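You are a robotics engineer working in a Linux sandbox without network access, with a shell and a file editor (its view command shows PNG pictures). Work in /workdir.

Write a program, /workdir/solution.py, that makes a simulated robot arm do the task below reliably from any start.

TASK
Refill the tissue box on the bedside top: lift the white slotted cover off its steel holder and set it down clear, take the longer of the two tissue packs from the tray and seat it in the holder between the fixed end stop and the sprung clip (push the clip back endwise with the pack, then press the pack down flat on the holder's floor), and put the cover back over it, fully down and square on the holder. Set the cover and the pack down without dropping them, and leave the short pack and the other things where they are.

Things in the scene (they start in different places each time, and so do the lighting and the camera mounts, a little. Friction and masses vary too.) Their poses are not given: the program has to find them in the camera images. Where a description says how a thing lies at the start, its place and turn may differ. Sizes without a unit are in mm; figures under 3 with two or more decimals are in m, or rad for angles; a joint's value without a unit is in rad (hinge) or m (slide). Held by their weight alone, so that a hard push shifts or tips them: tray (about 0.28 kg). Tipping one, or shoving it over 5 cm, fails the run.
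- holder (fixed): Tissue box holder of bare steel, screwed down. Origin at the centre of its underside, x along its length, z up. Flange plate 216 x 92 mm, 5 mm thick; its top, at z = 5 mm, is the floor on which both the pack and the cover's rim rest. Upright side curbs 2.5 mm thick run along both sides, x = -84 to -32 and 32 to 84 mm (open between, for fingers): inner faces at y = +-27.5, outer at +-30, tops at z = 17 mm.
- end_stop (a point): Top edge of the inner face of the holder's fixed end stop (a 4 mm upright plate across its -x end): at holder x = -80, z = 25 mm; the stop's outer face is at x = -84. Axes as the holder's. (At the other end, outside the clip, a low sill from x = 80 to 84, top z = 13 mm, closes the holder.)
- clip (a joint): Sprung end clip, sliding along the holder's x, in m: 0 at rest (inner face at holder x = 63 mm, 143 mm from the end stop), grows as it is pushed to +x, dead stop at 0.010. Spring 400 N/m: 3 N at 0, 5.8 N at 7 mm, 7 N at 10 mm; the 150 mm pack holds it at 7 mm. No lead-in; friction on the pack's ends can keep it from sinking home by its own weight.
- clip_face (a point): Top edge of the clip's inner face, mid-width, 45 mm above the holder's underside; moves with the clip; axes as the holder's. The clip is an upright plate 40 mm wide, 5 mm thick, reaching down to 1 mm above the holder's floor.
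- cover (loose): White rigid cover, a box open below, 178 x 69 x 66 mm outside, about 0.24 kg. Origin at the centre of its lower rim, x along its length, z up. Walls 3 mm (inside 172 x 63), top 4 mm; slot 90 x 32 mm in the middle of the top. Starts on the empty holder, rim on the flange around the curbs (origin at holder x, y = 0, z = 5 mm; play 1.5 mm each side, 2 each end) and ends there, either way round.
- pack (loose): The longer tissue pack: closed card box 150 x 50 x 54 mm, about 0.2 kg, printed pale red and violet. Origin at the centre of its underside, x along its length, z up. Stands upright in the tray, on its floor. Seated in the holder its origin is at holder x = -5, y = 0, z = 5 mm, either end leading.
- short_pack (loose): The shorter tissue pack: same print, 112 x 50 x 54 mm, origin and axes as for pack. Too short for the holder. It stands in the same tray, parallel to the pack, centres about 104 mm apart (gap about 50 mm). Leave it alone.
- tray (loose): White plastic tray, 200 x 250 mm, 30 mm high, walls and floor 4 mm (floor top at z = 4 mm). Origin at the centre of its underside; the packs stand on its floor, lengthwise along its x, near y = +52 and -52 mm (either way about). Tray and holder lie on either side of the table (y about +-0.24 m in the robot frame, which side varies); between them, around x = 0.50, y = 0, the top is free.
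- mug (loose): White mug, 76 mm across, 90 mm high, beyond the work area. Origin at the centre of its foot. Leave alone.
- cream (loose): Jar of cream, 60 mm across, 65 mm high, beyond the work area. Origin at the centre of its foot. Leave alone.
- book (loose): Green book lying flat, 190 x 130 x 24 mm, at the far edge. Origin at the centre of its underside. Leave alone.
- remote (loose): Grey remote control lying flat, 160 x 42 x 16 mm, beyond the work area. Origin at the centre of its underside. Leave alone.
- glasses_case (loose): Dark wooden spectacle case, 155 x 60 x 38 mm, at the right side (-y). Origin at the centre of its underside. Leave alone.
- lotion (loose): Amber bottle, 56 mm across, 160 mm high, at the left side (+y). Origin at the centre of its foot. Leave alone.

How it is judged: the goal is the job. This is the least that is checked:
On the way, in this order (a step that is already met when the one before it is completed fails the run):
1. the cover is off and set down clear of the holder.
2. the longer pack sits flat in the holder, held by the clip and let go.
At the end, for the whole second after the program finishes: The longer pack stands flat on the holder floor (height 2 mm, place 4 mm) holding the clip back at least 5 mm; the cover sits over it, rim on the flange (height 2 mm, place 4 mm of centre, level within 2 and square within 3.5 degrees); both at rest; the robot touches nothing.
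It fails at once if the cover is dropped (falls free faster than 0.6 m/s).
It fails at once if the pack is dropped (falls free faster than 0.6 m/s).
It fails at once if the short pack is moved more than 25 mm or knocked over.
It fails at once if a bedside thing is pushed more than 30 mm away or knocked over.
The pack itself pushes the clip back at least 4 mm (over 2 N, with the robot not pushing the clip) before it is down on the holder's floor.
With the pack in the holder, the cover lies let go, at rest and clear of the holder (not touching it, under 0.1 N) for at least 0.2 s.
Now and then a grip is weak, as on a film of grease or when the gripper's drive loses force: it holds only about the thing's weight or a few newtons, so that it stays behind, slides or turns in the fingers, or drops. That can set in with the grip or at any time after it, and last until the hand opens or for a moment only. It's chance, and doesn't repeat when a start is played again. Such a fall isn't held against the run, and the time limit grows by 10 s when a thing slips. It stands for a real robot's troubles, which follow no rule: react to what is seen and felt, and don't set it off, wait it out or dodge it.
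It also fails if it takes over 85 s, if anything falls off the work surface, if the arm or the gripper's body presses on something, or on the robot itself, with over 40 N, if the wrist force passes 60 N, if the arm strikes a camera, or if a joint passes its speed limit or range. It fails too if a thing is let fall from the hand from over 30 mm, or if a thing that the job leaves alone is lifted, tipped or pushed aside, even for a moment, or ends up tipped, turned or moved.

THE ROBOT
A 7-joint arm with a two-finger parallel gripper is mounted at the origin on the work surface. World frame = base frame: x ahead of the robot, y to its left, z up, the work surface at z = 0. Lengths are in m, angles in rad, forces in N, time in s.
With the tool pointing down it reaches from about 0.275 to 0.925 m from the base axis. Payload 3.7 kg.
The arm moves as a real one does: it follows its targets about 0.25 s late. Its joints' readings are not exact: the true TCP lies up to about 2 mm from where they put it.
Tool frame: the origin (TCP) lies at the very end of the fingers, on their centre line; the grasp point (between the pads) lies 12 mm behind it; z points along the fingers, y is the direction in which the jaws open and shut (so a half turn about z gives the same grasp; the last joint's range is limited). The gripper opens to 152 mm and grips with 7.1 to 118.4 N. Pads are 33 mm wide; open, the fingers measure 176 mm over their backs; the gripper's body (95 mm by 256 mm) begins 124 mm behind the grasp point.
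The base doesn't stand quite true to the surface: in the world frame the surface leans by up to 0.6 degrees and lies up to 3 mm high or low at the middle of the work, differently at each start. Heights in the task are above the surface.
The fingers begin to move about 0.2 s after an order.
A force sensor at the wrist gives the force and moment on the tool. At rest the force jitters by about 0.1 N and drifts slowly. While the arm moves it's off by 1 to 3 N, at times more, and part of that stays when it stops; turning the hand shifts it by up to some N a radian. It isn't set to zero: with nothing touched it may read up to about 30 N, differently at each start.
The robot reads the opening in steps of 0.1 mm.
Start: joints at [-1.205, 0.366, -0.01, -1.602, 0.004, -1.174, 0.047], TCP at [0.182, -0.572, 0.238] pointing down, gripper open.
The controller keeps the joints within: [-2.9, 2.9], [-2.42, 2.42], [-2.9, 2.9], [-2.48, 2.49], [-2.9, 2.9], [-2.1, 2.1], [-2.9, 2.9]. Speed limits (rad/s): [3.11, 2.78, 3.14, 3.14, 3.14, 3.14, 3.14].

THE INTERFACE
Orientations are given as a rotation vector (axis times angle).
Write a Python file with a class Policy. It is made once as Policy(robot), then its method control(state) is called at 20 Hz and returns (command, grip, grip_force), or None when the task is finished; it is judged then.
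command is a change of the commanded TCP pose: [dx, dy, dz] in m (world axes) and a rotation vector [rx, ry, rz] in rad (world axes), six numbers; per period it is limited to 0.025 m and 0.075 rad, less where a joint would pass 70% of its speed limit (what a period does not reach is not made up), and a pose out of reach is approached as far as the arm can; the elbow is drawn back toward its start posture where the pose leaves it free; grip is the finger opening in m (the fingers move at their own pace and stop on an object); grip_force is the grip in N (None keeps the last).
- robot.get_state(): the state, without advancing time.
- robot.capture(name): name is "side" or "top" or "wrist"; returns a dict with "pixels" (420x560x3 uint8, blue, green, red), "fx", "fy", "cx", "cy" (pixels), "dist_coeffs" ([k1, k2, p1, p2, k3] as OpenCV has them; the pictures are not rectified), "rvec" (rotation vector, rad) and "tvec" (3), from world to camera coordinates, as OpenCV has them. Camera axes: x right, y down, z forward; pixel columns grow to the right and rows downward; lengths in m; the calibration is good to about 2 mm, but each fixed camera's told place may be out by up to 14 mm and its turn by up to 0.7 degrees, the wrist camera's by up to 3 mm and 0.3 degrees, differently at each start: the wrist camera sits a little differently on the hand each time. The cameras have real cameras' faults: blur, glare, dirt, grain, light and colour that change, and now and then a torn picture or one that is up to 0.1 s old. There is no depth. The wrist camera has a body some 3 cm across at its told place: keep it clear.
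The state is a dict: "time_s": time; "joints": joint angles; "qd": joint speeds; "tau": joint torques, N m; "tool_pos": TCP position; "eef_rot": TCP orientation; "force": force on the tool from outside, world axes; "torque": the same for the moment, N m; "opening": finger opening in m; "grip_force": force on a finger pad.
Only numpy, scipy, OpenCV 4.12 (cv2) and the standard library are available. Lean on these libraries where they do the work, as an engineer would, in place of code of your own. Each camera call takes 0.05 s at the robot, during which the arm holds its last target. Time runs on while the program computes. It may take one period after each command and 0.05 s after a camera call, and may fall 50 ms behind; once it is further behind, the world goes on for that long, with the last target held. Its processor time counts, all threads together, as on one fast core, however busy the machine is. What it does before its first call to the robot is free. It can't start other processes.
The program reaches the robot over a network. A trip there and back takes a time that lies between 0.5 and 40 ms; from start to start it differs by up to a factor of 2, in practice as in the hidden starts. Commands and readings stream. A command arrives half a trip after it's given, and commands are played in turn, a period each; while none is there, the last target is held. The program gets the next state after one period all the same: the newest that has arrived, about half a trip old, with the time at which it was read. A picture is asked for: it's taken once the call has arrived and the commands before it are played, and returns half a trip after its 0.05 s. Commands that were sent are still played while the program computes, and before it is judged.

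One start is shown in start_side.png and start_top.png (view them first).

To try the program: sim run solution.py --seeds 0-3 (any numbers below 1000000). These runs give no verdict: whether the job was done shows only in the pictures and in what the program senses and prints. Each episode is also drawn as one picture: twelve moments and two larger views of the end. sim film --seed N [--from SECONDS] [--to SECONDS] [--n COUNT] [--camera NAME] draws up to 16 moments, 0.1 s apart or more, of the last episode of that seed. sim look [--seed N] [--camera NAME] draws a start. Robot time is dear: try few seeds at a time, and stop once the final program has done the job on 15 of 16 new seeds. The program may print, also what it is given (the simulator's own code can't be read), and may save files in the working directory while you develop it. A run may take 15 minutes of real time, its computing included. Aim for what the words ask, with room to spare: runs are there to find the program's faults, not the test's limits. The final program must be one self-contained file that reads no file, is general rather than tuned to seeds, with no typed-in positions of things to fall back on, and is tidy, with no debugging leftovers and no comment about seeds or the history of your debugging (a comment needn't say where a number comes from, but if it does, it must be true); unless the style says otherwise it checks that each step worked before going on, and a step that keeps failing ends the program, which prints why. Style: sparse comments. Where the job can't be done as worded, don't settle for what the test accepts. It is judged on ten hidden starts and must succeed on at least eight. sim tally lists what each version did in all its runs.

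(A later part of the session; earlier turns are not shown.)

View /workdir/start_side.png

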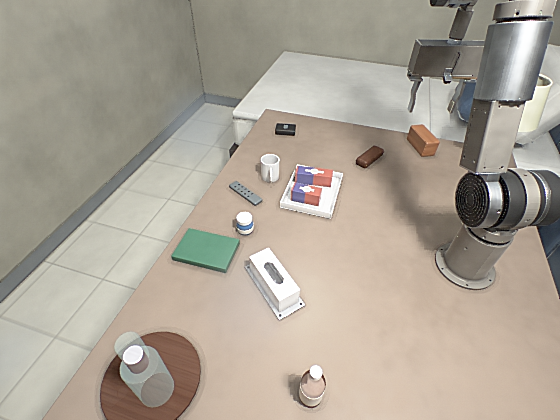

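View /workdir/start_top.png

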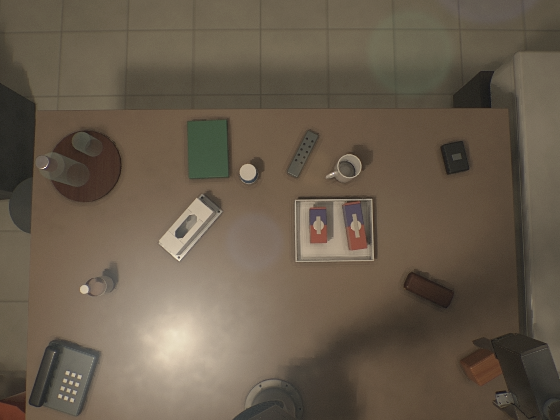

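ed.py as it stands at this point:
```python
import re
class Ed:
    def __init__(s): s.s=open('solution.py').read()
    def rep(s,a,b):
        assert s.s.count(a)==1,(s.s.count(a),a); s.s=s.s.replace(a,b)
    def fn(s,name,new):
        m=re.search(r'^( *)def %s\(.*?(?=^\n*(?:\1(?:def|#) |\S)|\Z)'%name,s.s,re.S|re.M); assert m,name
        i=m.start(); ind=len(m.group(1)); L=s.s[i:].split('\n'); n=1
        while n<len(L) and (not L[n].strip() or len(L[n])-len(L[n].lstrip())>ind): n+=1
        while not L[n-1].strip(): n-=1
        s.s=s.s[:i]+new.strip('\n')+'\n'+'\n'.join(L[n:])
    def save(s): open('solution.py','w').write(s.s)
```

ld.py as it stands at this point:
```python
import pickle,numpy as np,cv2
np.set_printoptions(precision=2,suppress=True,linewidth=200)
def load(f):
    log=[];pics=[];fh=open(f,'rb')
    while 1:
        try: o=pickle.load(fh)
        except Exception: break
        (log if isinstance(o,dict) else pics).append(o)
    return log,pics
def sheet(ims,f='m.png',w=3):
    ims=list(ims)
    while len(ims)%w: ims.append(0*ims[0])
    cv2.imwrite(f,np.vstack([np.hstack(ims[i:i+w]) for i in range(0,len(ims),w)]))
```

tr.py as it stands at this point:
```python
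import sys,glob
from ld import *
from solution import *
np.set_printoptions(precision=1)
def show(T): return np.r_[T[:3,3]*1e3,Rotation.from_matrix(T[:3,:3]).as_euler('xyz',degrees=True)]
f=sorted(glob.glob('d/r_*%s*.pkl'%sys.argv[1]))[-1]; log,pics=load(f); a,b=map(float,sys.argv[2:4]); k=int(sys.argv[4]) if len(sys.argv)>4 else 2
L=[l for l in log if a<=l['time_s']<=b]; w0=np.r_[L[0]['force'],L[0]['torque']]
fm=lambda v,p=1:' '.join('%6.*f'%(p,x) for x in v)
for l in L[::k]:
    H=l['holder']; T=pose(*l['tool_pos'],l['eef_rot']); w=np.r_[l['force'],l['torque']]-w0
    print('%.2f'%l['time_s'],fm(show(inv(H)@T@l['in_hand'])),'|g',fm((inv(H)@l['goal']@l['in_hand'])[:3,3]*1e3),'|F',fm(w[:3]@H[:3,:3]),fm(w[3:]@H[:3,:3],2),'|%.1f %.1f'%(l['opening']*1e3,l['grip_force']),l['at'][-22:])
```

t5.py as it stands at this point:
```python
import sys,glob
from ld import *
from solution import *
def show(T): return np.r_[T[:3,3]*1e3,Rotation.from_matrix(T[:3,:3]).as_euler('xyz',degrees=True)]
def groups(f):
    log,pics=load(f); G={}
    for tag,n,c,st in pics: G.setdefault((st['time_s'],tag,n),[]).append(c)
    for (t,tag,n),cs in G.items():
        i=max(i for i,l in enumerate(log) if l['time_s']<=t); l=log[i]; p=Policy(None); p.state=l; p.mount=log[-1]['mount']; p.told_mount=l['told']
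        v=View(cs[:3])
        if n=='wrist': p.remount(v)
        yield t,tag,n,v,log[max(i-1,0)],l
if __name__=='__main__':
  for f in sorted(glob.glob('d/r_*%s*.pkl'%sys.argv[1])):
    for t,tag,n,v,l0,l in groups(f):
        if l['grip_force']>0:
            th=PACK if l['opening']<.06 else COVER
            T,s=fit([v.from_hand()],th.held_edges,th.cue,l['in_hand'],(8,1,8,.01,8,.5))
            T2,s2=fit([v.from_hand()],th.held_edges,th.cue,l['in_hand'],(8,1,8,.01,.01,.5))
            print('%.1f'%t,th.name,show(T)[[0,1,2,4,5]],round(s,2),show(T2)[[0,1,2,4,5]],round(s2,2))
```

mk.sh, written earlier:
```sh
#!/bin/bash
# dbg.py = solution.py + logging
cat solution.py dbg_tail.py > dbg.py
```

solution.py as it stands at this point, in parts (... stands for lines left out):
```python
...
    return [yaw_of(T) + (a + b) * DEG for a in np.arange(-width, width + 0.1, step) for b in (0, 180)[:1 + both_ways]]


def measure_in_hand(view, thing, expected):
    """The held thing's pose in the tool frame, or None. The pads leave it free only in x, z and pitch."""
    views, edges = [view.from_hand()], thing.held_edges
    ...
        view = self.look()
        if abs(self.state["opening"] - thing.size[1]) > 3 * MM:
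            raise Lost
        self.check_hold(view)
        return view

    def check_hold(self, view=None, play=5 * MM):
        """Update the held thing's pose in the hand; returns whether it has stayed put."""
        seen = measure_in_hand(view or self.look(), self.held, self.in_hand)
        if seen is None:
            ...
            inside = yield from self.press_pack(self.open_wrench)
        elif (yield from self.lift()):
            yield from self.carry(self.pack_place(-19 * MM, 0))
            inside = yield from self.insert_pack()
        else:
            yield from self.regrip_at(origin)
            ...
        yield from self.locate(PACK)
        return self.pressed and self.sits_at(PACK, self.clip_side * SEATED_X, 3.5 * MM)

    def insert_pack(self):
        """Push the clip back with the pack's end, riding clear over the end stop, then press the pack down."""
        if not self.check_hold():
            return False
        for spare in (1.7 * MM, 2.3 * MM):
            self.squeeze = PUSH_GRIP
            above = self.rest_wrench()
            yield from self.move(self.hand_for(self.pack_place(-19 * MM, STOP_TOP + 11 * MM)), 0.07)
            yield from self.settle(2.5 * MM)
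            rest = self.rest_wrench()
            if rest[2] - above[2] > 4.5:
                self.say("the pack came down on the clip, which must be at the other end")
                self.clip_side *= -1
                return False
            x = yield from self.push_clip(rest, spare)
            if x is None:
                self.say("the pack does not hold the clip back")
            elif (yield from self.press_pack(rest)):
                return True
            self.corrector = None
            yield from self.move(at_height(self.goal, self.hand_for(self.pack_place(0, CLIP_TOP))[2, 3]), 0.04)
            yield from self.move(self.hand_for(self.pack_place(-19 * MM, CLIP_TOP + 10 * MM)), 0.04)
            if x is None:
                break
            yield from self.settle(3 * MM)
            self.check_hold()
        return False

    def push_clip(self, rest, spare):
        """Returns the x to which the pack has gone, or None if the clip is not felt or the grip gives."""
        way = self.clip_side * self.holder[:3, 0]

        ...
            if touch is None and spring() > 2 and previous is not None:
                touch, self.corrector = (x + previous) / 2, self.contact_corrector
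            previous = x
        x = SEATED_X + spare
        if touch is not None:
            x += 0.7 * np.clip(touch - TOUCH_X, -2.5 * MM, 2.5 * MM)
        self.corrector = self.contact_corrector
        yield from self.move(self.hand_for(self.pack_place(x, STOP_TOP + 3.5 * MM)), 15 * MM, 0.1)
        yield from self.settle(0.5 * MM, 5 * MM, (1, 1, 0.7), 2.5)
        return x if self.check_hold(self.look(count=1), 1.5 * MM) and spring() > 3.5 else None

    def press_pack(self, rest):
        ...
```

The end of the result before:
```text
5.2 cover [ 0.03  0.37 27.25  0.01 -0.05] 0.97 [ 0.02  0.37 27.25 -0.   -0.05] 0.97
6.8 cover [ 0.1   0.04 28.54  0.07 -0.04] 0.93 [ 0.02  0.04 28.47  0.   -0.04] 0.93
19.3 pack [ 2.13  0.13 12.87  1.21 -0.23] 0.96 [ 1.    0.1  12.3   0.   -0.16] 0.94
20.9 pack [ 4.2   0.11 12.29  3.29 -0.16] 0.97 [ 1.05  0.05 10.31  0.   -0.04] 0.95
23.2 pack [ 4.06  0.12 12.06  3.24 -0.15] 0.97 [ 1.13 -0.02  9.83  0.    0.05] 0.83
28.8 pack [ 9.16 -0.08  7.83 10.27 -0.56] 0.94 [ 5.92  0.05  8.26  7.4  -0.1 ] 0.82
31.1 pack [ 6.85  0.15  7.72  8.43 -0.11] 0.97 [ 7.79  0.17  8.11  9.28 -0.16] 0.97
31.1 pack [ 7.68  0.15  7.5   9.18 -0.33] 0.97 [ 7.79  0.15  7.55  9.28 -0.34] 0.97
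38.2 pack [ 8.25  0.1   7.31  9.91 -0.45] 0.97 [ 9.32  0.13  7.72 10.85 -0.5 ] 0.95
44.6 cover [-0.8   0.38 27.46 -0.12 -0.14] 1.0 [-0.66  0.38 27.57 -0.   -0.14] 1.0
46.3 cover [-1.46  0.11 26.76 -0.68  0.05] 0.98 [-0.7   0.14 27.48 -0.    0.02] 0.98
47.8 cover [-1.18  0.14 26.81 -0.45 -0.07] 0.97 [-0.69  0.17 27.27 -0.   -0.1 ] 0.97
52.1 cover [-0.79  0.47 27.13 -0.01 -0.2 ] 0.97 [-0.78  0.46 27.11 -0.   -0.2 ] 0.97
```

```bash
cd /workdir; python3 - <<'E'
from ed import *
e=Ed()
e.fn('measure_in_hand','''
def measure_label(view, expected):
    return fit([view.from_hand()], LABEL, magenta, expected, (3, 1, 0.01, 0.01, 0.01, 0.1), (5, 3, 2, 2))


def measure_in_hand(view, thing, expected):
    """The held thing's pose in the tool frame, or None. The pads leave it free only in x, z and pitch."""
    if thing is PACK:
        # The pack's rounded edges make its pitch doubtful, so its pose is kept while its label stays put.
        T, share = measure_label(view, expected)
        if share > 0.6 and abs(T - expected)[0, 3] < 0.6 * MM:
            return T
    views, edges = [view.from_hand()], thing.held_edges
    loose = (8, 1, 8, 0.01, 8, 0.5)
    T, share = fit(views, edges, thing.cue, expected, loose)
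    if share < 0.7:
        starts = [pose(x * MM, 0, z * MM, (0, pitch * DEG, 0)) @ expected
                  for x, z, pitch in product(range(-18, 19, 6), range(-12, 37, 8), range(-24, 25, 8))]
        starts.sort(key=lambda S: -views[0].contrast(edges[::3], S, thing.cue, 4))
        T, share = max([(T, share)] + [fit(views, edges, thing.cue, S, loose) for S in starts[:6]],
                       key=lambda result: result[1])
    if share < 0.5:
        return None
    if abs(turn_between(expected, T)[1]) < (4.5 if thing is PACK else 1.5) * DEG:
        top = pose(z=thing.size[2])
        T = pose(*(T @ top - expected @ top)[:3, 3]) @ expected
        T, _ = fit(views, edges, thing.cue, T, (3, 1, 3, 0.01, 0.01, 0.5), (4, 3, 2, 2))
    return T
''')
e.rep('''        self.check_hold(view)
        return view''','''        self.in_hand[::2, 3] = (inv(view.tool) @ hand @ self.in_hand)[::2, 3]
        if thing is PACK:
            self.in_hand, _ = measure_label(view, self.in_hand)
        self.check_hold(view)
        return view''')
e.fn('insert_pack','''
    def insert_pack(self):
        """Push the clip back with the pack's end, riding clear over the end stop, then press the pack down."""
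        if not self.check_hold(play=2.5 * MM):
            return False
        self.squeeze = PUSH_GRIP
        above = self.rest_wrench()
        yield from self.move(self.hand_for(self.pack_place(TOUCH_X - 6 * MM, STOP_TOP + 11 * MM)), 0.07)
        yield from self.settle(2.5 * MM)
        rest = self.rest_wrench()
        if rest[2] - above[2] > 5:
            self.say("the pack came down on the clip, which must be at the other end")
            self.clip_side *= -1
            return False
        if not (yield from self.push_clip(rest)):
            self.say("the pack does not hold the clip back")
        elif (yield from self.press_pack(rest)):
            return True
        self.corrector = None
        yield from self.move(at_height(self.goal, self.hand_for(self.pack_place(0, CLIP_TOP - 5 * MM))[2, 3]), 0.04)
        yield from self.move(pose(*-15 * MM * self.clip_side * self.holder[:3, 0]) @ self.goal, 0.03)
        return False
''')
e.rep('''rest, spare):
        """Returns the x to which the pack has gone, or None if the clip is not felt or the grip gives."""''','''rest):
        """Returns whether the spring is felt and the grip has held."""''')
e.rep("x = SEATED_X + spare","x = SEATED_X + 1.7 * MM")
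e.rep("return x if self.check_hold(self.look(count=1), 1.5 * MM) and spring() > 3.5 else None","return self.check_hold(self.look(count=1), 1.5 * MM) and spring() > 3.5")
e.save()
E
cat >> dbg_tail.py <<'E'
    def contact_point(s,*a):
        o=super().contact_point(*a); s.note(f'  contact {o*1e3}'); return o
    def measure_holder(s):
        yield from super().measure_holder()
        s.note('  clip evidence %s'%np.array([sum(s._v.contrast(line, s.holder @ level(0, 0, 0, yaw)) for line in CLIP_AND_ENDS) for yaw in (0, np.pi)]))
    def look(s,*a,**k):
        s._v=super().look(*a,**k); return s._v
E
cat > sm.py <<'E'
import sys,glob
from ld import *
from solution import *
np.set_printoptions(precision=1)
fs=sorted(glob.glob('d/r_*.pkl'))[-int(sys.argv[1]):]
for f in fs:
    log,pics=load(f); tx=open(f[:-3]+'txt').read().split('\n'); print('==',f[-10:-4],'side',log[-1]['side'],'H',log[-1]['holder'][:3,3]*1e3,'%.0f'%(yaw_of(log[-1]['holder'])/DEG),[l[22:] for l in tx if 'evidence' in l],'minshare',min((l[-4:],l.split()[2],l.split()[0]) for l in tx if ' fit ' in l))
    P=lambda l:(inv(l['holder'])@pose(*l['tool_pos'],l['eef_rot'])@l['in_hand'])[:3,3]*1e3*[l['side'],1,1]
    L=[l for l in log if 'push_clip' in l['at']]
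    if L:
        on=[i for i,l in enumerate(L) if norm(l['torque']-L[0]['torque'])>.52]
        print('  push %.1fs'%(len(L)*.05),'touch',(P(L[on[0]])+P(L[on[0]-1]))/2 if on else None,'end',P(L[-1]),'spring %.1f'%(norm(L[-1]['torque']-L[0]['torque'])/.26),'max %.1f'%max(norm(l['force']-L[0]['force']) for l in L))
    for k in('press_pack/lower','lower_cover/lower'):
        L=[l for l in log if k in l['at']]
        if L: print('  ',k,*[next((P(l) for l in L if P(l)[2]<z),None) for z in(25.5,17.5,11)],P(L[-1]),'maxF %.1f'%max([0]+[norm(l['force']-L[0]['force']) for l in L[:-2]]))
    print('  ',[l[6:] for l in tx if 'fit measure [' in l][-6::4], [l[15:] for l in tx if 'contact' in l])
E
./mk.sh; sim run dbg.py --seeds 1-4; python3 sm.py 4
```

```text
seed 1: ran (45.01 s, 0.23 s of it while the program computed)
  peaks (forces smoothed over 0.04 s; joint_speed as a share of its limit): {'wrist_N': 28.59, 'joint_speed': 0.52}
  printed:
    d/r_1799218076011666
     11.8 s  the cover is off
     29.7 s  the pack is seated
     43.5 s  the cover is back on
seed 2: ran (45.64 s, 0.23 s of it while the program computed)
  peaks (forces smoothed over 0.04 s; joint_speed as a share of its limit): {'wrist_N': 24.99, 'joint_speed': 0.31}
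  printed:
    d/r_1799218076010510
     12.9 s  the cover is off
     31.3 s  the pack is seated
     44.1 s  the cover is back on
seed 3: ran (44.76 s, 0.23 s of it while the program computed)
  peaks (forces smoothed over 0.04 s; joint_speed as a share of its limit): {'wrist_N': 29.82, 'joint_speed': 0.4}
  printed:
    d/r_1799218076009395
     11.7 s  the cover is off
     30.0 s  the pack is seated
     43.2 s  the cover is back on
seed 4: ran (52.01 s, 0.33 s of it while the program computed)
  peaks (forces smoothed over 0.04 s; joint_speed as a share of its limit): {'wrist_N': 26.08, 'joint_speed': 0.24}
  printed:
    d/r_1799218076001132
     11.9 s  the cover is off
     30.4 s  the pack is seated
     35.5 s  the cover is not in the hand
     50.5 s  the cover is back on
seed 1 drawn, picture: /workdir/pics/film_10_1.png
seed 2 drawn, picture: /workdir/pics/film_10_2.png
seed 3 drawn, picture: /workdir/pics/film_10_3.png
seed 4 drawn, picture: /workdir/pics/film_10_4.png
4 run
== 001132 side 1 H [468.5 264.3   3. ] 77 ['[28.75 30.61]'] minshare ('0.65', 'measure_in_hand', '7.1')
  push 2.5s touch [-11.9  -0.4  34.9] end [-3.6  0.5 28.2] spring 7.2 max 6.6
   press_pack/lower [-2.8 -0.7 25.1] [-1.8 -1.5 17.2] [-1.8 -1.3 10.9] [-3.1  0.2  4.8] maxF 4.4
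   lower_cover/lower [-0.3  0.  25. ] [-0.2 -0.1 17.2] [-0.2 -0.1 10.6] [-0.2 -0.1  8.9] maxF 0.8
   ['  fit measure [-5.45  0.58  4.06  0.    0.    0.17] 0.89', '  fit measure [-0.61 -0.56  5.38  0.    0.   -0.24] 0.96'] [' [ 0.1  16.79 17.  ]']
== 009395 side -1 H [ 455.6 -327.3   -5.4] -82 ['[15.47 34.78]'] minshare ('0.90', 'measure', '30.0')
  push 2.2s touch [-10.9   0.   34.7] end [-2.6 -0.  28.3] spring 6.4 max 6.4
   press_pack/lower [-3.7  1.6 25.4] [-2.8  0.3 17.3] [-2.6 -0.1 10.9] [-2.7  0.   3.3] maxF 2.7
   lower_cover/lower [-0.3 -0.1 25. ] [-0.1  0.1 17.2] [-0.1  0.1 10.6] [-0.1  0.1  4.6] maxF 0.7
   ['  fit measure [4.34 0.57 4.48 0.   0.   0.18] 0.91', '  fit measure [-0.32  0.41  5.13  0.    0.   -0.07] 1.00'] [' [ 5.91 21.73 17.  ]']
== 010510 side 1 H [524.7 220.5   0.4] 45 ['[39.43 22.65]'] minshare ('0.92', 'calibrate', '3.2')
  push 2.5s touch [-12.6  -0.5  35. ] end [-4.2  0.3 28.2] spring 7.1 max 6.6
   press_pack/lower [-3.1 -0.5 25.1] [-2.4 -0.9 17.4] [-2.4 -0.2 10.6] [-3.2  0.   3.9] maxF 7.2
   lower_cover/lower [-0.2  0.1 25. ] [-0.1 -0.4 17.2] [-0.1 -0.1 10.6] [-0.1 -0.2  5.3] maxF 1.1
   ['  fit measure [-5.    0.45  4.59  0.   -0.    0.04] 0.97', '  fit measure [-0.64 -0.29  4.85 -0.   -0.   -0.01] 0.98'] [' [ 1.9   3.83 17.  ]']
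== 011666 side -1 H [ 525.9 -173.6    0.8] -42 ['[16.71 34.84]'] minshare ('0.87', 'measure', '29.7')
  push 2.3s touch [-12.1  -0.8  33.3] end [-3.7  0.2 29.1] spring 6.9 max 6.7
   press_pack/lower [-4.5  0.7 25.1] [-3.5  0.  17. ] [-3.4 -0.  11. ] [-3.4 -0.   4.4] maxF 1.0
   lower_cover/lower [-0.1  0.3 25.4] [ 0.   0.3 17.2] [-0.2  0.1 10.6] [-0.9 -1.1  4.8] maxF 0.9
   ['  fit measure [ 4.51  1.29  1.64  0.   -0.    0.09] 0.89', '  fit measure [ 0.63 -0.32  4.87 -0.    0.   -0.12] 0.97'] [' [ 16.84 -17.84  17.  ]']
```

View /workdir/pics/film_10_4.png

```bash
cd /workdir; cat d/r_*001132.txt | tail -42; python3 tr.py 001132 23.5 28.6; python3 tr.py 001132 34.2 36 1;python3 tr.py 001132 47.6 48.8; grep -E "^ 2[79]" d/r_*011666.txt; python3 - <<'E'
from t5 import *
ims=[]
for f in sorted(glob.glob('d/r_*.pkl'))[-4:]:
    for t,tag,n,v,l0,l in groups(f):
        if tag.startswith('measure_holder') or tag.startswith('seating_the_pack/locate'): ims.append(cv2.resize(v.image[20:280,240:380],None,fx=3,fy=3,interpolation=cv2.INTER_CUBIC))
sheet(ims,w=4)
E
```

View /workdir/m.png

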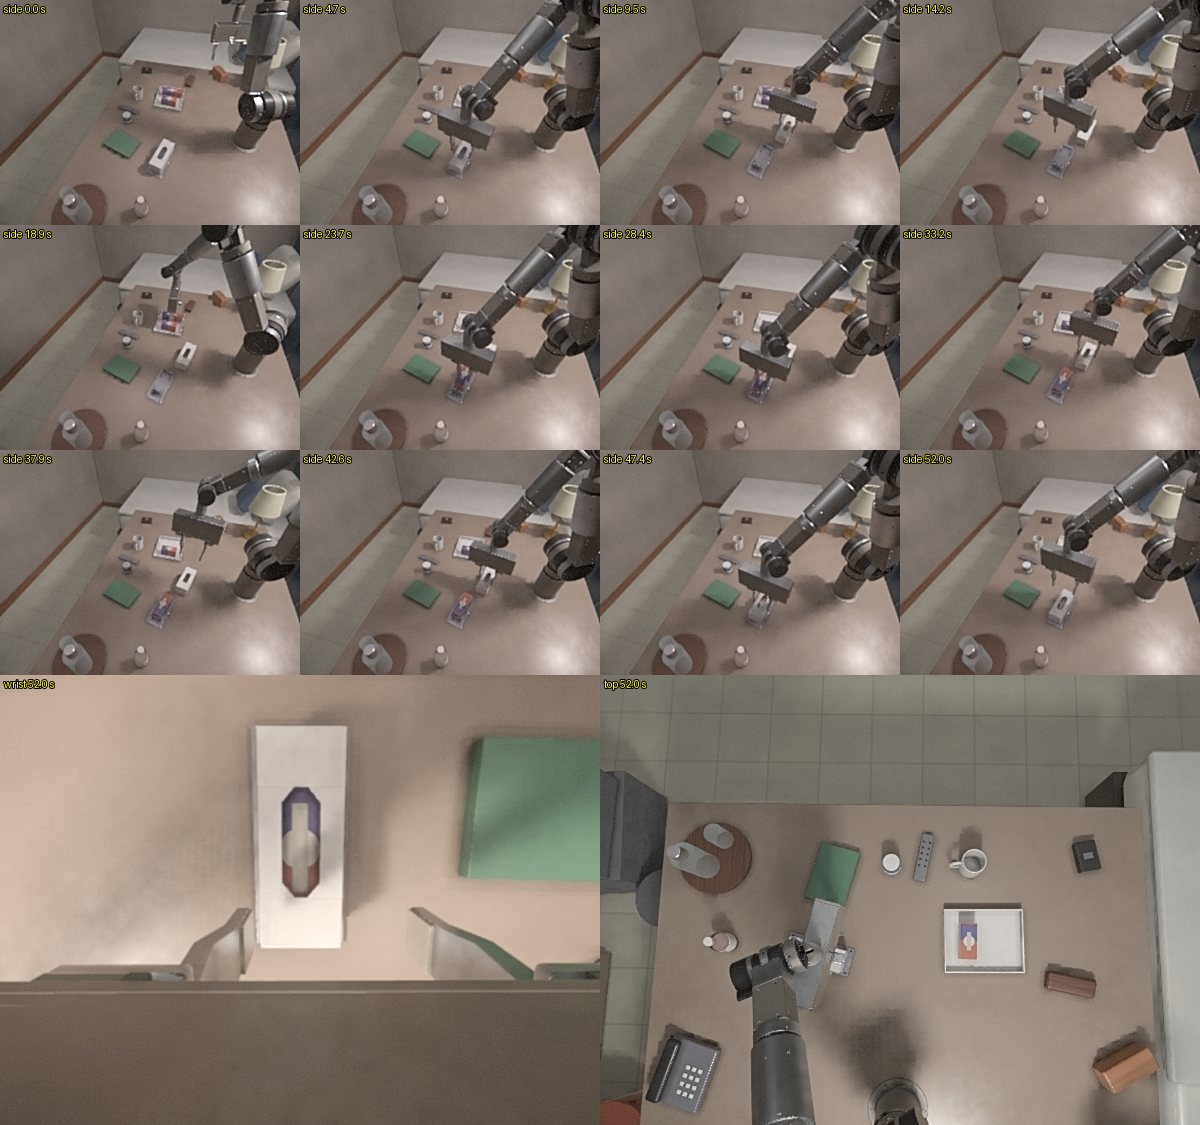

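```text
 11.9   fit measure [360.56  48.1    4.25  -0.     0.    76.56] 0.95
 11.9   fit measure [360.56  48.05   4.22  -0.     0.06  76.56] 0.95
 11.9 the cover is off
 13.5   fit measure_holder [-0.13  0.72  0.02  0.   -0.   -0.06] 1.00
 13.5   fit measure_holder [-0.07  0.63 -0.06  0.    0.   -0.05] 1.00
 13.5   fit measure_holder [ 0.58  0.05 -0.06  0.    0.   -0.06] 0.67
 13.5   clip evidence [28.75 30.61]
 15.7   fit measure [ 515.8  -313.19    7.12   -0.     -0.      3.32] 0.81
 15.7   fit measure [ 516.6  -313.13    7.38   -0.     -1.      3.34] 0.81
 15.7   fit measure_packs [ 520.14 -260.23    2.26    0.      0.      1.54] 1.00
 18.0   fit measure_label [   1.09   -0.13   12.3  -180.     -0.     -0.  ] 1.00
 18.0   fit measure_label [   1.09   -0.14   12.3  -180.     -0.     -0.01] 1.00
 19.6   fit measure_label [   1.1    -0.14   12.3  -180.     -0.     -0.01] 1.00
 21.9   fit measure_label [   1.17   -0.2    12.3  -180.     -0.     -0.01] 1.00
 25.8   fit measure_label [   1.18   -0.21   12.3  -180.     -0.     -0.02] 1.00
 28.5   fit measure_label [   0.88    0.09   12.3  -180.     -0.     -0.02] 1.00
 30.4   fit measure [-5.45  0.58  4.06  0.    0.    0.17] 0.89
 30.4   fit measure [-5.69  0.61  3.83  0.    0.31  0.23] 0.92
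 30.4 the pack is seated
 31.8   fit measure [360.58  48.17   4.4   -0.     0.    76.54] 0.95
 31.8   fit measure [360.58  48.16   4.39  -0.     0.01  76.53] 0.95
 34.2   fit measure_in_hand [   0.27   -0.14   26.37 -180.     -0.49   -0.14] 0.90
 34.2   fit measure_in_hand [  0.82  -0.11  26.88 180.    -0.    -0.17] 0.90
 35.5 the cover is not in the hand
 38.6   fit <genexpr> [360.44  45.65   4.58  -0.38  -0.05  76.52] 1.00
 38.6   fit <genexpr> [360.46  45.7    4.59  -0.39  -0.13  76.52] 1.00
 38.6   fit <genexpr> [360.38  45.58   4.57  -0.35   0.06  76.52] 1.00
 38.6   fit <genexpr> [360.42  45.78   4.61  -0.34  -0.2   76.52] 1.00
 38.6   fit <genexpr> [360.37  45.5    4.55  -0.36   0.16  76.52] 1.00
 39.6   fit hunt [360.86  45.17   4.82  -0.73   0.63  76.54] 0.89
 41.8   fit measure_in_hand [ -0.8   -0.1   26.72 180.    -0.77   0.04] 0.91
 41.8   fit measure_in_hand [  0.05  -0.07  27.54 180.    -0.     0.01] 0.91
 43.4   fit measure_in_hand [  0.63  -0.03  28.69 180.     0.59  -0.04] 0.90
 43.4   fit measure_in_hand [ -0.04  -0.05  28.1  180.    -0.    -0.01] 0.91
 44.8   fit measure_in_hand [  0.5   -0.71  24.67 180.     0.72  -0.46] 0.79
 44.8   fit measure_in_hand [ -0.36  -1.07  23.51 180.    -0.    -0.22] 0.74
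 48.5   contact [ 0.1  16.79 17.  ]
 48.6   fit measure_in_hand [ -0.86  -0.15  26.1  180.    -0.66   0.05] 0.97
 48.6   fit measure_in_hand [ -0.12  -0.1   26.78 180.    -0.    -0.01] 0.97
 50.5   fit measure [-0.61 -0.56  5.38  0.    0.   -0.24] 0.96
 50.5   fit measure [-1.25 -0.56  5.33 -0.    0.93 -0.26] 0.93
 50.5 the cover is back on
23.52  -19.2    0.6   36.7    0.0   -0.0   -0.0 |g  -15.9   -0.0   35.5 |F    0.0    0.0    0.0   0.00   0.00   0.00 |49.9 13.0 /insert_pack/push_clip
23.62  -19.7    1.5   36.0    0.1    0.0   -0.0 |g  -14.9   -0.0   35.2 |F   -0.1   -0.1    0.1   0.01  -0.01  -0.02 |49.9 13.0 /insert_pack/push_clip
23.73  -20.1    2.7   35.1    0.2    0.1    0.0 |g  -13.8   -0.0   35.0 |F   -0.2   -0.4    0.1   0.01  -0.00  -0.01 |49.9 13.0 /insert_pack/push_clip
23.82  -19.5    3.0   34.5    0.2    0.2    0.0 |g  -12.8   -0.0   34.7 |F   -0.5    0.1   -0.0   0.07   0.06  -0.01 |49.9 13.0 /insert_pack/push_clip
23.93  -17.1    1.6   34.9    0.1    0.0    0.0 |g  -11.7   -0.0   34.4 |F   -0.2   -0.2   -0.4  -0.00  -0.02  -0.01 |49.9 13.0 /insert_pack/push_clip
24.02  -15.1    0.6   35.2    0.0   -0.0    0.0 |g  -10.7   -0.0   34.2 |F    0.6   -0.4    0.0   0.00  -0.01  -0.02 |49.9 13.0 /insert_pack/push_clip
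24.12  -13.5    0.1   35.1   -0.0   -0.1   -0.0 |g   -9.7   -0.0   33.9 |F    0.3   -0.3    0.0   0.02   0.01  -0.02 |49.9 13.0 /insert_pack/push_clip
24.23  -12.1   -0.3   35.0   -0.0   -0.1   -0.0 |g   -8.6   -0.0   33.7 |F    0.1    0.0    0.0   0.01  -0.01  -0.00 |49.9 13.0 /insert_pack/push_clip
24.32  -11.5   -0.5   34.7   -0.1   -0.1   -0.0 |g   -7.6   -0.0   33.4 |F   -3.3   -0.0    0.3   0.11   0.90  -0.03 |49.9 13.0 /insert_pack/push_clip
24.43  -10.5   -0.8   34.4   -0.1   -0.1   -0.0 |g   -6.5   -0.0   33.1 |F   -3.8    0.1    0.1   0.17   1.03   0.00 |49.9 13.0 /insert_pack/push_clip
24.52   -8.8   -0.8   34.0   -0.1   -0.1   -0.0 |g   -6.0   -0.0   33.0 |F   -4.3   -0.3    0.5  -0.10   1.19  -0.07 |49.9 13.0 /insert_pack/push_clip
24.62   -7.8   -0.3   33.7   -0.0   -0.0   -0.0 |g   -5.7   -0.0   32.4 |F   -4.2   -0.7    0.4  -0.15   1.27  -0.05 |49.9 13.0 rt_pack/push_clip/move
24.73   -7.0    0.2   33.3    0.0    0.0    0.0 |g   -5.0   -0.0   31.3 |F   -4.7   -0.7    0.5  -0.17   1.37  -0.10 |49.9 13.0 rt_pack/push_clip/move
24.82   -6.4    0.5   33.0    0.1    0.0    0.0 |g   -4.3   -0.0   30.2 |F   -5.0   -0.8    0.9  -0.09   1.42  -0.09 |49.9 13.0 rt_pack/push_clip/move
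24.93   -6.0    0.8   32.3    0.1    0.1    0.0 |g   -3.6   -0.0   29.1 |F   -5.4   -0.3    0.8  -0.06   1.47  -0.08 |49.9 13.0 rt_pack/push_clip/move
25.02   -5.9    1.2   31.4    0.1    0.1    0.0 |g   -3.2   -0.0   28.5 |F   -5.6   -0.6    0.5  -0.05   1.48  -0.08 |49.9 13.0 rt_pack/push_clip/move
25.12   -5.8    1.6   30.3    0.2    0.2    0.0 |g   -3.2   -0.0   28.5 |F   -5.4   -0.7    0.9  -0.07   1.45  -0.08 |49.9 13.0 _pack/push_clip/settle
25.23   -5.7    2.0   29.4    0.3    0.3    0.0 |g   -3.2   -0.0   28.5 |F   -5.2   -0.6    0.6  -0.07   1.43  -0.08 |49.9 13.0 _pack/push_clip/settle
25.32   -5.4    2.0   28.8    0.3    0.3    0.0 |g   -3.2   -0.0   28.5 |F   -5.7    0.6    0.2   0.14   1.49  -0.02 |49.9 13.0 _pack/push_clip/settle
25.43   -4.8    1.6   28.4    0.2    0.2    0.0 |g   -3.2   -0.0   28.5 |F   -5.7    0.9   -0.1   0.22   1.62  -0.02 |49.9 13.0 _pack/push_clip/settle
25.52   -4.3    1.2   28.2    0.1    0.1    0.0 |g   -3.2   -0.0   28.5 |F   -6.3    1.0    0.1   0.31   1.69   0.01 |49.9 13.0 _pack/push_clip/settle
25.62   -3.9    0.9   28.2    0.1    0.1    0.0 |g   -3.2   -0.0   28.5 |F   -6.2    1.0   -0.3   0.36   1.76   0.02 |49.9 13.0 _pack/push_clip/settle
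25.73   -3.7    0.6   28.2    0.1    0.1    0.0 |g   -3.2   -0.0   28.5 |F   -6.3    1.2   -0.6   0.36   1.81   0.02 |49.9 13.0 _pack/push_clip/settle
25.82   -3.5    0.3   28.3    0.0    0.0    0.0 |g   -3.2    0.0   27.9 |F   -6.1    0.8   -0.8   0.36   1.86   0.04 |49.9 13.0 _pack/press_pack/lower
26.01   -3.3    0.0   28.4    0.0    0.0    0.0 |g   -3.2    0.0   26.8 |F   -6.1    1.3   -0.2   0.34   1.89   0.01 |49.9 13.0 _pack/press_pack/lower
26.11   -3.2   -0.1   28.3   -0.0   -0.0    0.0 |g   -3.2    0.0   25.7 |F   -6.3    1.0    1.2   0.35   1.80   0.04 |49.9 13.0 _pack/press_pack/lower
26.21   -3.0   -0.4   27.9   -0.0   -0.0   -0.0 |g   -3.2    0.0   24.6 |F   -6.4    0.7    0.9   0.18   1.79   0.01 |49.9 13.0 _pack/press_pack/lower
26.31   -2.9   -0.6   27.1   -0.1   -0.0   -0.0 |g   -3.2    0.0   23.5 |F   -6.5    0.1    0.9   0.09   1.79  -0.01 |49.9 13.0 _pack/press_pack/lower
26.41   -2.9   -0.7   26.1   -0.1   -0.0   -0.0 |g   -3.2    0.0   22.4 |F   -6.5    0.1    0.8   0.04   1.80  -0.03 |49.9 13.0 _pack/press_pack/lower
26.51   -2.8   -0.7   25.1   -0.1   -0.0   -0.0 |g   -3.2    0.0   21.3 |F   -6.4    0.4    1.2   0.05   1.81  -0.04 |49.9 13.0 _pack/press_pack/lower
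26.61   -2.7   -0.7   24.0   -0.1   -0.0   -0.0 |g   -3.2    0.0   20.2 |F   -6.5   -0.2    1.3   0.03   1.84  -0.02 |49.9 13.0 _pack/press_pack/lower
26.71   -2.6   -0.7   22.9   -0.1   -0.1   -0.0 |g   -3.2    0.0   19.1 |F   -6.4   -0.1    1.2   0.06   1.84  -0.04 |49.9 13.0 _pack/press_pack/lower
26.81   -2.4   -0.8   21.9   -0.1   -0.1    0.0 |g   -3.2    0.0   18.0 |F   -6.7    0.3    1.1   0.06   1.85  -0.04 |49.9 13.0 _pack/press_pack/lower
26.91   -2.3   -0.9   20.8   -0.1   -0.1    0.0 |g   -3.2    0.0   16.9 |F   -6.4    0.6    1.3   0.07   1.87  -0.03 |49.9 13.0 _pack/press_pack/lower
27.01   -2.1   -1.0   19.8   -0.1   -0.1    0.0 |g   -3.2    0.0   15.8 |F   -6.5    0.3    1.0   0.10   1.89  -0.04 |49.9 13.0 _pack/press_pack/lower
27.11   -2.0   -1.2   18.8   -0.1   -0.1    0.0 |g   -3.2    0.0   14.7 |F   -6.9    0.4    1.3   0.09   1.91  -0.04 |49.9 13.0 _pack/press_pack/lower
27.21   -1.8   -1.4   17.7   -0.1   -0.1    0.0 |g   -3.2    0.0   13.6 |F   -6.6   -0.1    1.6   0.09   1.94  -0.01 |49.9 13.0 _pack/press_pack/lower
27.31   -1.8   -1.5   16.7   -0.1   -0.1    0.0 |g   -3.2    0.0   12.5 |F   -7.3    0.2    1.3   0.07   2.09  -0.02 |49.9 13.0 _pack/press_pack/lower
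27.41   -1.8   -1.7   15.7   -0.1   -0.1    0.0 |g   -3.2    0.0   11.4 |F   -7.8    0.2    1.7   0.10   2.22  -0.01 |49.9 13.0 _pack/press_pack/lower
27.51   -1.8   -1.8   14.7   -0.1   -0.1   -0.0 |g   -3.2    0.0   10.3 |F   -8.6    0.2    1.4   0.10   2.41  -0.02 |49.9 13.0 _pack/press_pack/lower
27.61   -1.8   -2.0   13.6   -0.1   -0.1   -0.0 |g   -3.2    0.0    9.2 |F   -9.6    0.8    1.8   0.13   2.64  -0.01 |49.9 13.0 _pack/press_pack/lower
27.71   -1.8   -1.9   12.3   -0.1   -0.1   -0.0 |g   -3.2    0.0    8.1 |F   -8.1   -0.9    1.2  -0.07   2.20  -0.05 |49.9 13.0 _pack/press_pack/lower
27.81   -1.8   -1.3   10.9   -0.1   -0.1   -0.0 |g   -3.2    0.0    7.0 |F   -6.9   -0.3    1.1  -0.07   1.94  -0.07 |49.9 13.0 _pack/press_pack/lower
27.91   -2.1   -0.7    9.5   -0.1   -0.1   -0.0 |g   -3.2    0.0    5.9 |F   -6.7   -0.4    1.2  -0.06   1.93  -0.06 |49.9 13.0 _pack/press_pack/lower
28.01   -2.5   -0.3    8.3   -0.0   -0.1    0.0 |g   -3.2    0.0    4.8 |F   -6.8   -0.2    1.0  -0.02   1.89  -0.07 |49.9 13.0 _pack/press_pack/lower
28.11   -2.7   -0.0    7.1   -0.0   -0.0    0.0 |g   -3.2    0.0    3.7 |F   -6.6   -0.1    0.8   0.00   1.82  -0.06 |49.9 13.0 _pack/press_pack/lower
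28.21   -2.9    0.1    6.0   -0.0   -0.0    0.0 |g   -3.2    0.0    2.6 |F   -6.6    0.2    0.7   0.04   1.80  -0.04 |49.9 13.0 _pack/press_pack/lower
28.31   -3.1    0.2    4.8    0.0   -0.0    0.0 |g   -3.2    0.0    1.5 |F   -6.7   -0.4    1.2   0.04   1.77  -0.04 |49.9 13.0 _pack/press_pack/lower
28.41   -3.1   -0.0    4.2   -0.0   -0.0   -0.0 |g   -3.2    0.0    3.9 |F   -6.2    1.0   19.4   0.75   1.65  -0.15 |50.0 13.0 insert_pack/press_pack
28.51   -3.2   -0.4    3.9   -0.0   -0.0    0.0 |g   -3.5   -0.3    3.9 |F   -6.0    2.4   28.1   1.02   1.56  -0.06 |50.0 13.0 ating_the_pack/release
34.21 -234.1   55.2    0.7   -0.0   -0.1    0.1 |g -234.4   55.4    1.8 |F    0.0    0.0    0.0   0.00   0.00   0.00 |69.0 9.0 ng_the_cover/lift/move
34.49 -235.8   56.7    0.8    0.2   -0.0   -0.1 |g -234.4   55.4    2.5 |F   -0.3    0.1   -0.4   0.08  -0.05  -0.01 |69.0 6.1 ng_the_cover/lift/move
34.54 -236.1   56.8    0.9    0.2   -0.0   -0.1 |g -234.4   55.4    3.5 |F   -0.0    0.0   -0.4   0.07  -0.05  -0.02 |69.0 6.1 ng_the_cover/lift/move
34.59 -236.4   56.9    0.9    0.2    0.0   -0.1 |g -234.4   55.4    4.5 |F    0.0   -0.3   -0.2   0.05  -0.05  -0.00 |69.0 6.1 ng_the_cover/lift/move
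34.64 -236.7   57.0    0.9    0.2    0.0   -0.2 |g -234.4   55.4    5.3 |F    0.2   -0.2   -0.4   0.01  -0.04  -0.00 |69.0 6.1 ng_the_cover/lift/move
34.69 -237.1   57.4    1.0    0.3    0.0   -0.2 |g -234.4   55.4    5.5 |F    0.4   -0.5   -0.3  -0.01  -0.02  -0.01 |69.0 6.1 ng_the_cover/lift/move
34.74 -237.6   58.0    1.1    0.3    0.1   -0.2 |g -234.4   55.4    5.9 |F   -0.4   -0.1   -0.9  -0.04   0.07   0.01 |69.0 6.1 ng_the_cover/lift/move
34.79 -237.7   58.5    1.6    0.4    0.1   -0.2 |g -234.4   55.4    7.1 |F   -0.2   -0.1   -0.9  -0.08   0.07   0.00 |69.0 6.1 ng_the_cover/lift/move
34.84 -237.6   58.8    2.3    0.4    0.1   -0.2 |g -234.4   55.4    9.2 |F   -0.6    1.4   -1.0   0.15   0.11  -0.01 |69.0 6.1 ng_the_cover/lift/move
34.89 -237.0   58.3    3.3    0.3    0.0   -0.2 |g -234.4   55.4   12.0 |F   -0.4    0.2   -0.5   0.15   0.09   0.00 |69.0 6.1 ng_the_cover/lift/move
34.94 -236.4   57.7    4.4    0.2   -0.0   -0.1 |g -234.4   55.4   15.7 |F   -0.4    0.6   -0.4   0.19   0.07   0.01 |69.0 6.1 ng_the_cover/lift/move
34.99 -235.7   57.1    5.5    0.2   -0.1   -0.1 |g -234.4   55.4   20.1 |F   -0.4    0.0   -0.4   0.17   0.07   0.02 |69.0 6.1 ng_the_cover/lift/move
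35.04 -235.2   56.9    6.8    0.2   -0.1   -0.1 |g -234.4   55.4   25.4 |F    0.0    0.0   -0.7   0.18   0.06   0.02 |69.0 6.1 ng_the_cover/lift/move
35.09 -234.7   56.9    8.5    0.2   -0.1   -0.2 |g -234.4   55.4   31.5 |F   -0.4   -0.1   -0.7   0.14   0.06   0.03 |69.0 6.1 ng_the_cover/lift/move
35.14 -234.2   56.8   10.8    0.2   -0.2   -0.3 |g -234.4   55.4   38.0 |F    0.9    1.0   -0.9   0.14  -0.02   0.00 |69.0 6.1 ng_the_cover/lift/move
35.19 -234.2   56.7   13.7    0.2   -0.2   -0.2 |g -234.4   55.4   44.5 |F   -0.4    0.5   -1.0   0.19   0.05   0.00 |69.0 6.1 ng_the_cover/lift/move
35.24 -234.3   56.5   17.5    0.2   -0.1   -0.2 |g -234.4   55.4   51.0 |F   -0.4    0.2   -1.5   0.22   0.05   0.01 |69.0 6.1 ng_the_cover/lift/move
35.29 -234.4   56.3   21.9    0.1   -0.1   -0.1 |g -234.4   55.4   57.1 |F   -0.1    0.4   -1.2   0.21   0.05   0.00 |69.0 6.1 ng_the_cover/lift/move
35.34 -234.4   56.0   27.0    0.1   -0.1   -0.1 |g -234.4   55.4   62.4 |F   -0.5    0.8   -2.2   0.19   0.06  -0.01 |69.0 6.1 ng_the_cover/lift/move
35.39 -234.2   55.7   32.6    0.1   -0.1   -0.1 |g -234.4   55.4   66.9 |F   -0.2    1.4   -0.7   0.16   0.06   0.00 |68.9 6.1 ng_the_cover/lift/move
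35.44 -234.1   55.5   38.5    0.0   -0.2   -0.1 |g -234.4   55.4   70.5 |F   -0.7    0.8   -0.2   0.16   0.05   0.00 |68.8 6.0 ng_the_cover/lift/move
35.49 -233.9   55.4   44.4    0.0   -0.2   -0.1 |g -234.3   55.4   67.2 |F    0.3    0.5    0.5   0.05   0.04   0.01 |52.4 0.0 move
35.54 -233.8   55.1   50.3   -0.0   -0.2   -0.0 |g -234.2   55.4   57.5 |F   -0.2    0.1    0.4   0.06   0.05  -0.00 |29.8 0.0 move
35.59 -233.6   54.8   55.8   -0.1   -0.2   -0.0 |g -234.0   55.4   47.7 |F    0.3   -0.3    0.8   0.07   0.05  -0.01 |11.1 0.0 move
35.64 -233.5   54.5   60.3   -0.1   -0.3   -0.0 |g -233.9   55.4   44.4 |F   -0.1    0.5    1.8   0.09   0.05   0.00 |3.8 0.0 move
35.69 -233.2   53.9   62.8   -0.3   -0.3   -0.0 |g -233.9   55.4   44.4 |F   -0.1   -0.1    2.2   0.07   0.05   0.02 |1.3 0.0 release
35.74 -233.2   53.8   62.9   -0.3   -0.3   -0.0 |g -233.9   55.4   44.4 |F   -0.3    1.2   -0.6   0.20   0.08   0.01 |0.5 0.0 release
35.79 -232.9   52.7   62.2   -0.4   -0.4    0.0 |g -233.9   55.4   44.4 |F   -0.3    1.1    0.7   0.25   0.14  -0.00 |0.5 0.0 release
35.84 -232.0   49.8   60.3   -0.7   -0.4    0.2 |g -233.9   55.4   44.4 |F    0.5   -1.7    1.6  -0.15  -0.03   0.02 |0.5 0.0 release
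35.89 -232.1   48.8   57.3   -0.7   -0.3    0.4 |g -233.9   55.4   44.4 |F    0.4   -1.9    0.7  -0.08  -0.01   0.01 |0.5 0.0 release
35.94 -232.7   50.1   54.0   -0.6   -0.3    0.3 |g -233.9   55.4   44.4 |F   -0.8   -1.1    0.0   0.06   0.02   0.02 |2.1 0.0 release
35.99 -233.7   51.8   51.3   -0.4   -0.2    0.2 |g -233.9   55.4   44.4 |F   -1.2   -0.1   -0.2   0.09   0.09   0.01 |9.6 0.0 release
47.64   -0.2   -0.1   19.0   -0.0   -0.1   -0.0 |g    0.0   -0.0   14.6 |F    0.0    0.0    0.0   0.00   0.00   0.00 |69.0 9.0 over/lower_cover/lower
47.74   -0.2   -0.1   17.8   -0.0   -0.1   -0.0 |g    0.0   -0.0   13.4 |F    0.3   -0.8   -0.0   0.00   0.00   0.01 |69.0 9.0 over/lower_cover/lower
47.84   -0.2   -0.1   16.6   -0.0   -0.1   -0.0 |g    0.0   -0.0   12.2 |F    0.6   -0.4   -0.2   0.01  -0.01  -0.00 |69.0 9.0 over/lower_cover/lower
47.94   -0.2   -0.1   15.5   -0.0   -0.1   -0.0 |g    0.0   -0.0   11.0 |F    0.8   -0.4    0.2  -0.00  -0.01   0.01 |69.0 9.0 over/lower_cover/lower
48.04   -0.2   -0.1   14.2   -0.0   -0.1   -0.0 |g    0.0   -0.0    9.8 |F    0.7   -0.1    0.3  -0.01  -0.01   0.00 |69.0 9.0 over/lower_cover/lower
48.14   -0.2   -0.1   13.0   -0.0   -0.1   -0.0 |g    0.0   -0.0    8.6 |F    0.4    0.1   -0.1   0.00  -0.00   0.02 |69.0 9.0 over/lower_cover/lower
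48.24   -0.2   -0.1   11.9   -0.0   -0.1   -0.0 |g    0.0   -0.0    7.4 |F    0.2   -0.3   -0.0   0.01   0.00  -0.00 |69.0 9.0 over/lower_cover/lower
48.34   -0.2   -0.1   10.6   -0.0   -0.1   -0.0 |g    0.0   -0.0    6.2 |F    0.7   -0.3   -0.2  -0.00   0.01  -0.01 |69.0 9.0 over/lower_cover/lower
48.44   -0.2   -0.1    9.4   -0.0   -0.1   -0.0 |g    0.0   -0.0    5.0 |F    0.7   -0.8   -0.1  -0.02  -0.01  -0.01 |69.0 9.0 over/lower_cover/lower
48.54   -0.2   -0.1    8.4    0.0   -0.1   -0.0 |g    0.0   -0.0    7.9 |F    0.1    1.6   18.3   0.86   0.07  -0.11 |69.0 9.0 _the_cover/lower_cover
48.64    0.1   -1.1    4.6    0.0   -0.1   -0.3 |g    0.2   -1.0    4.7 |F    0.2    3.1   18.5   1.09   0.18  -0.09 |69.0 9.0 cing_the_cover/release
 27.7   fit measure_label [   0.5    -0.05   14.81 -180.     -0.     -0.02] 0.94
 29.7   fit measure [ 4.51  1.29  1.64  0.   -0.    0.09] 0.89
 29.7   fit measure [ 4.91  1.28  1.62  0.   -0.5   0.09] 0.87
 29.7 the pack is seated
[ WARN:0@0.662] global loadsave.cpp:1063 imwrite_ Unsupported depth image for selected encoder is fallbacked to CV_8U.
```

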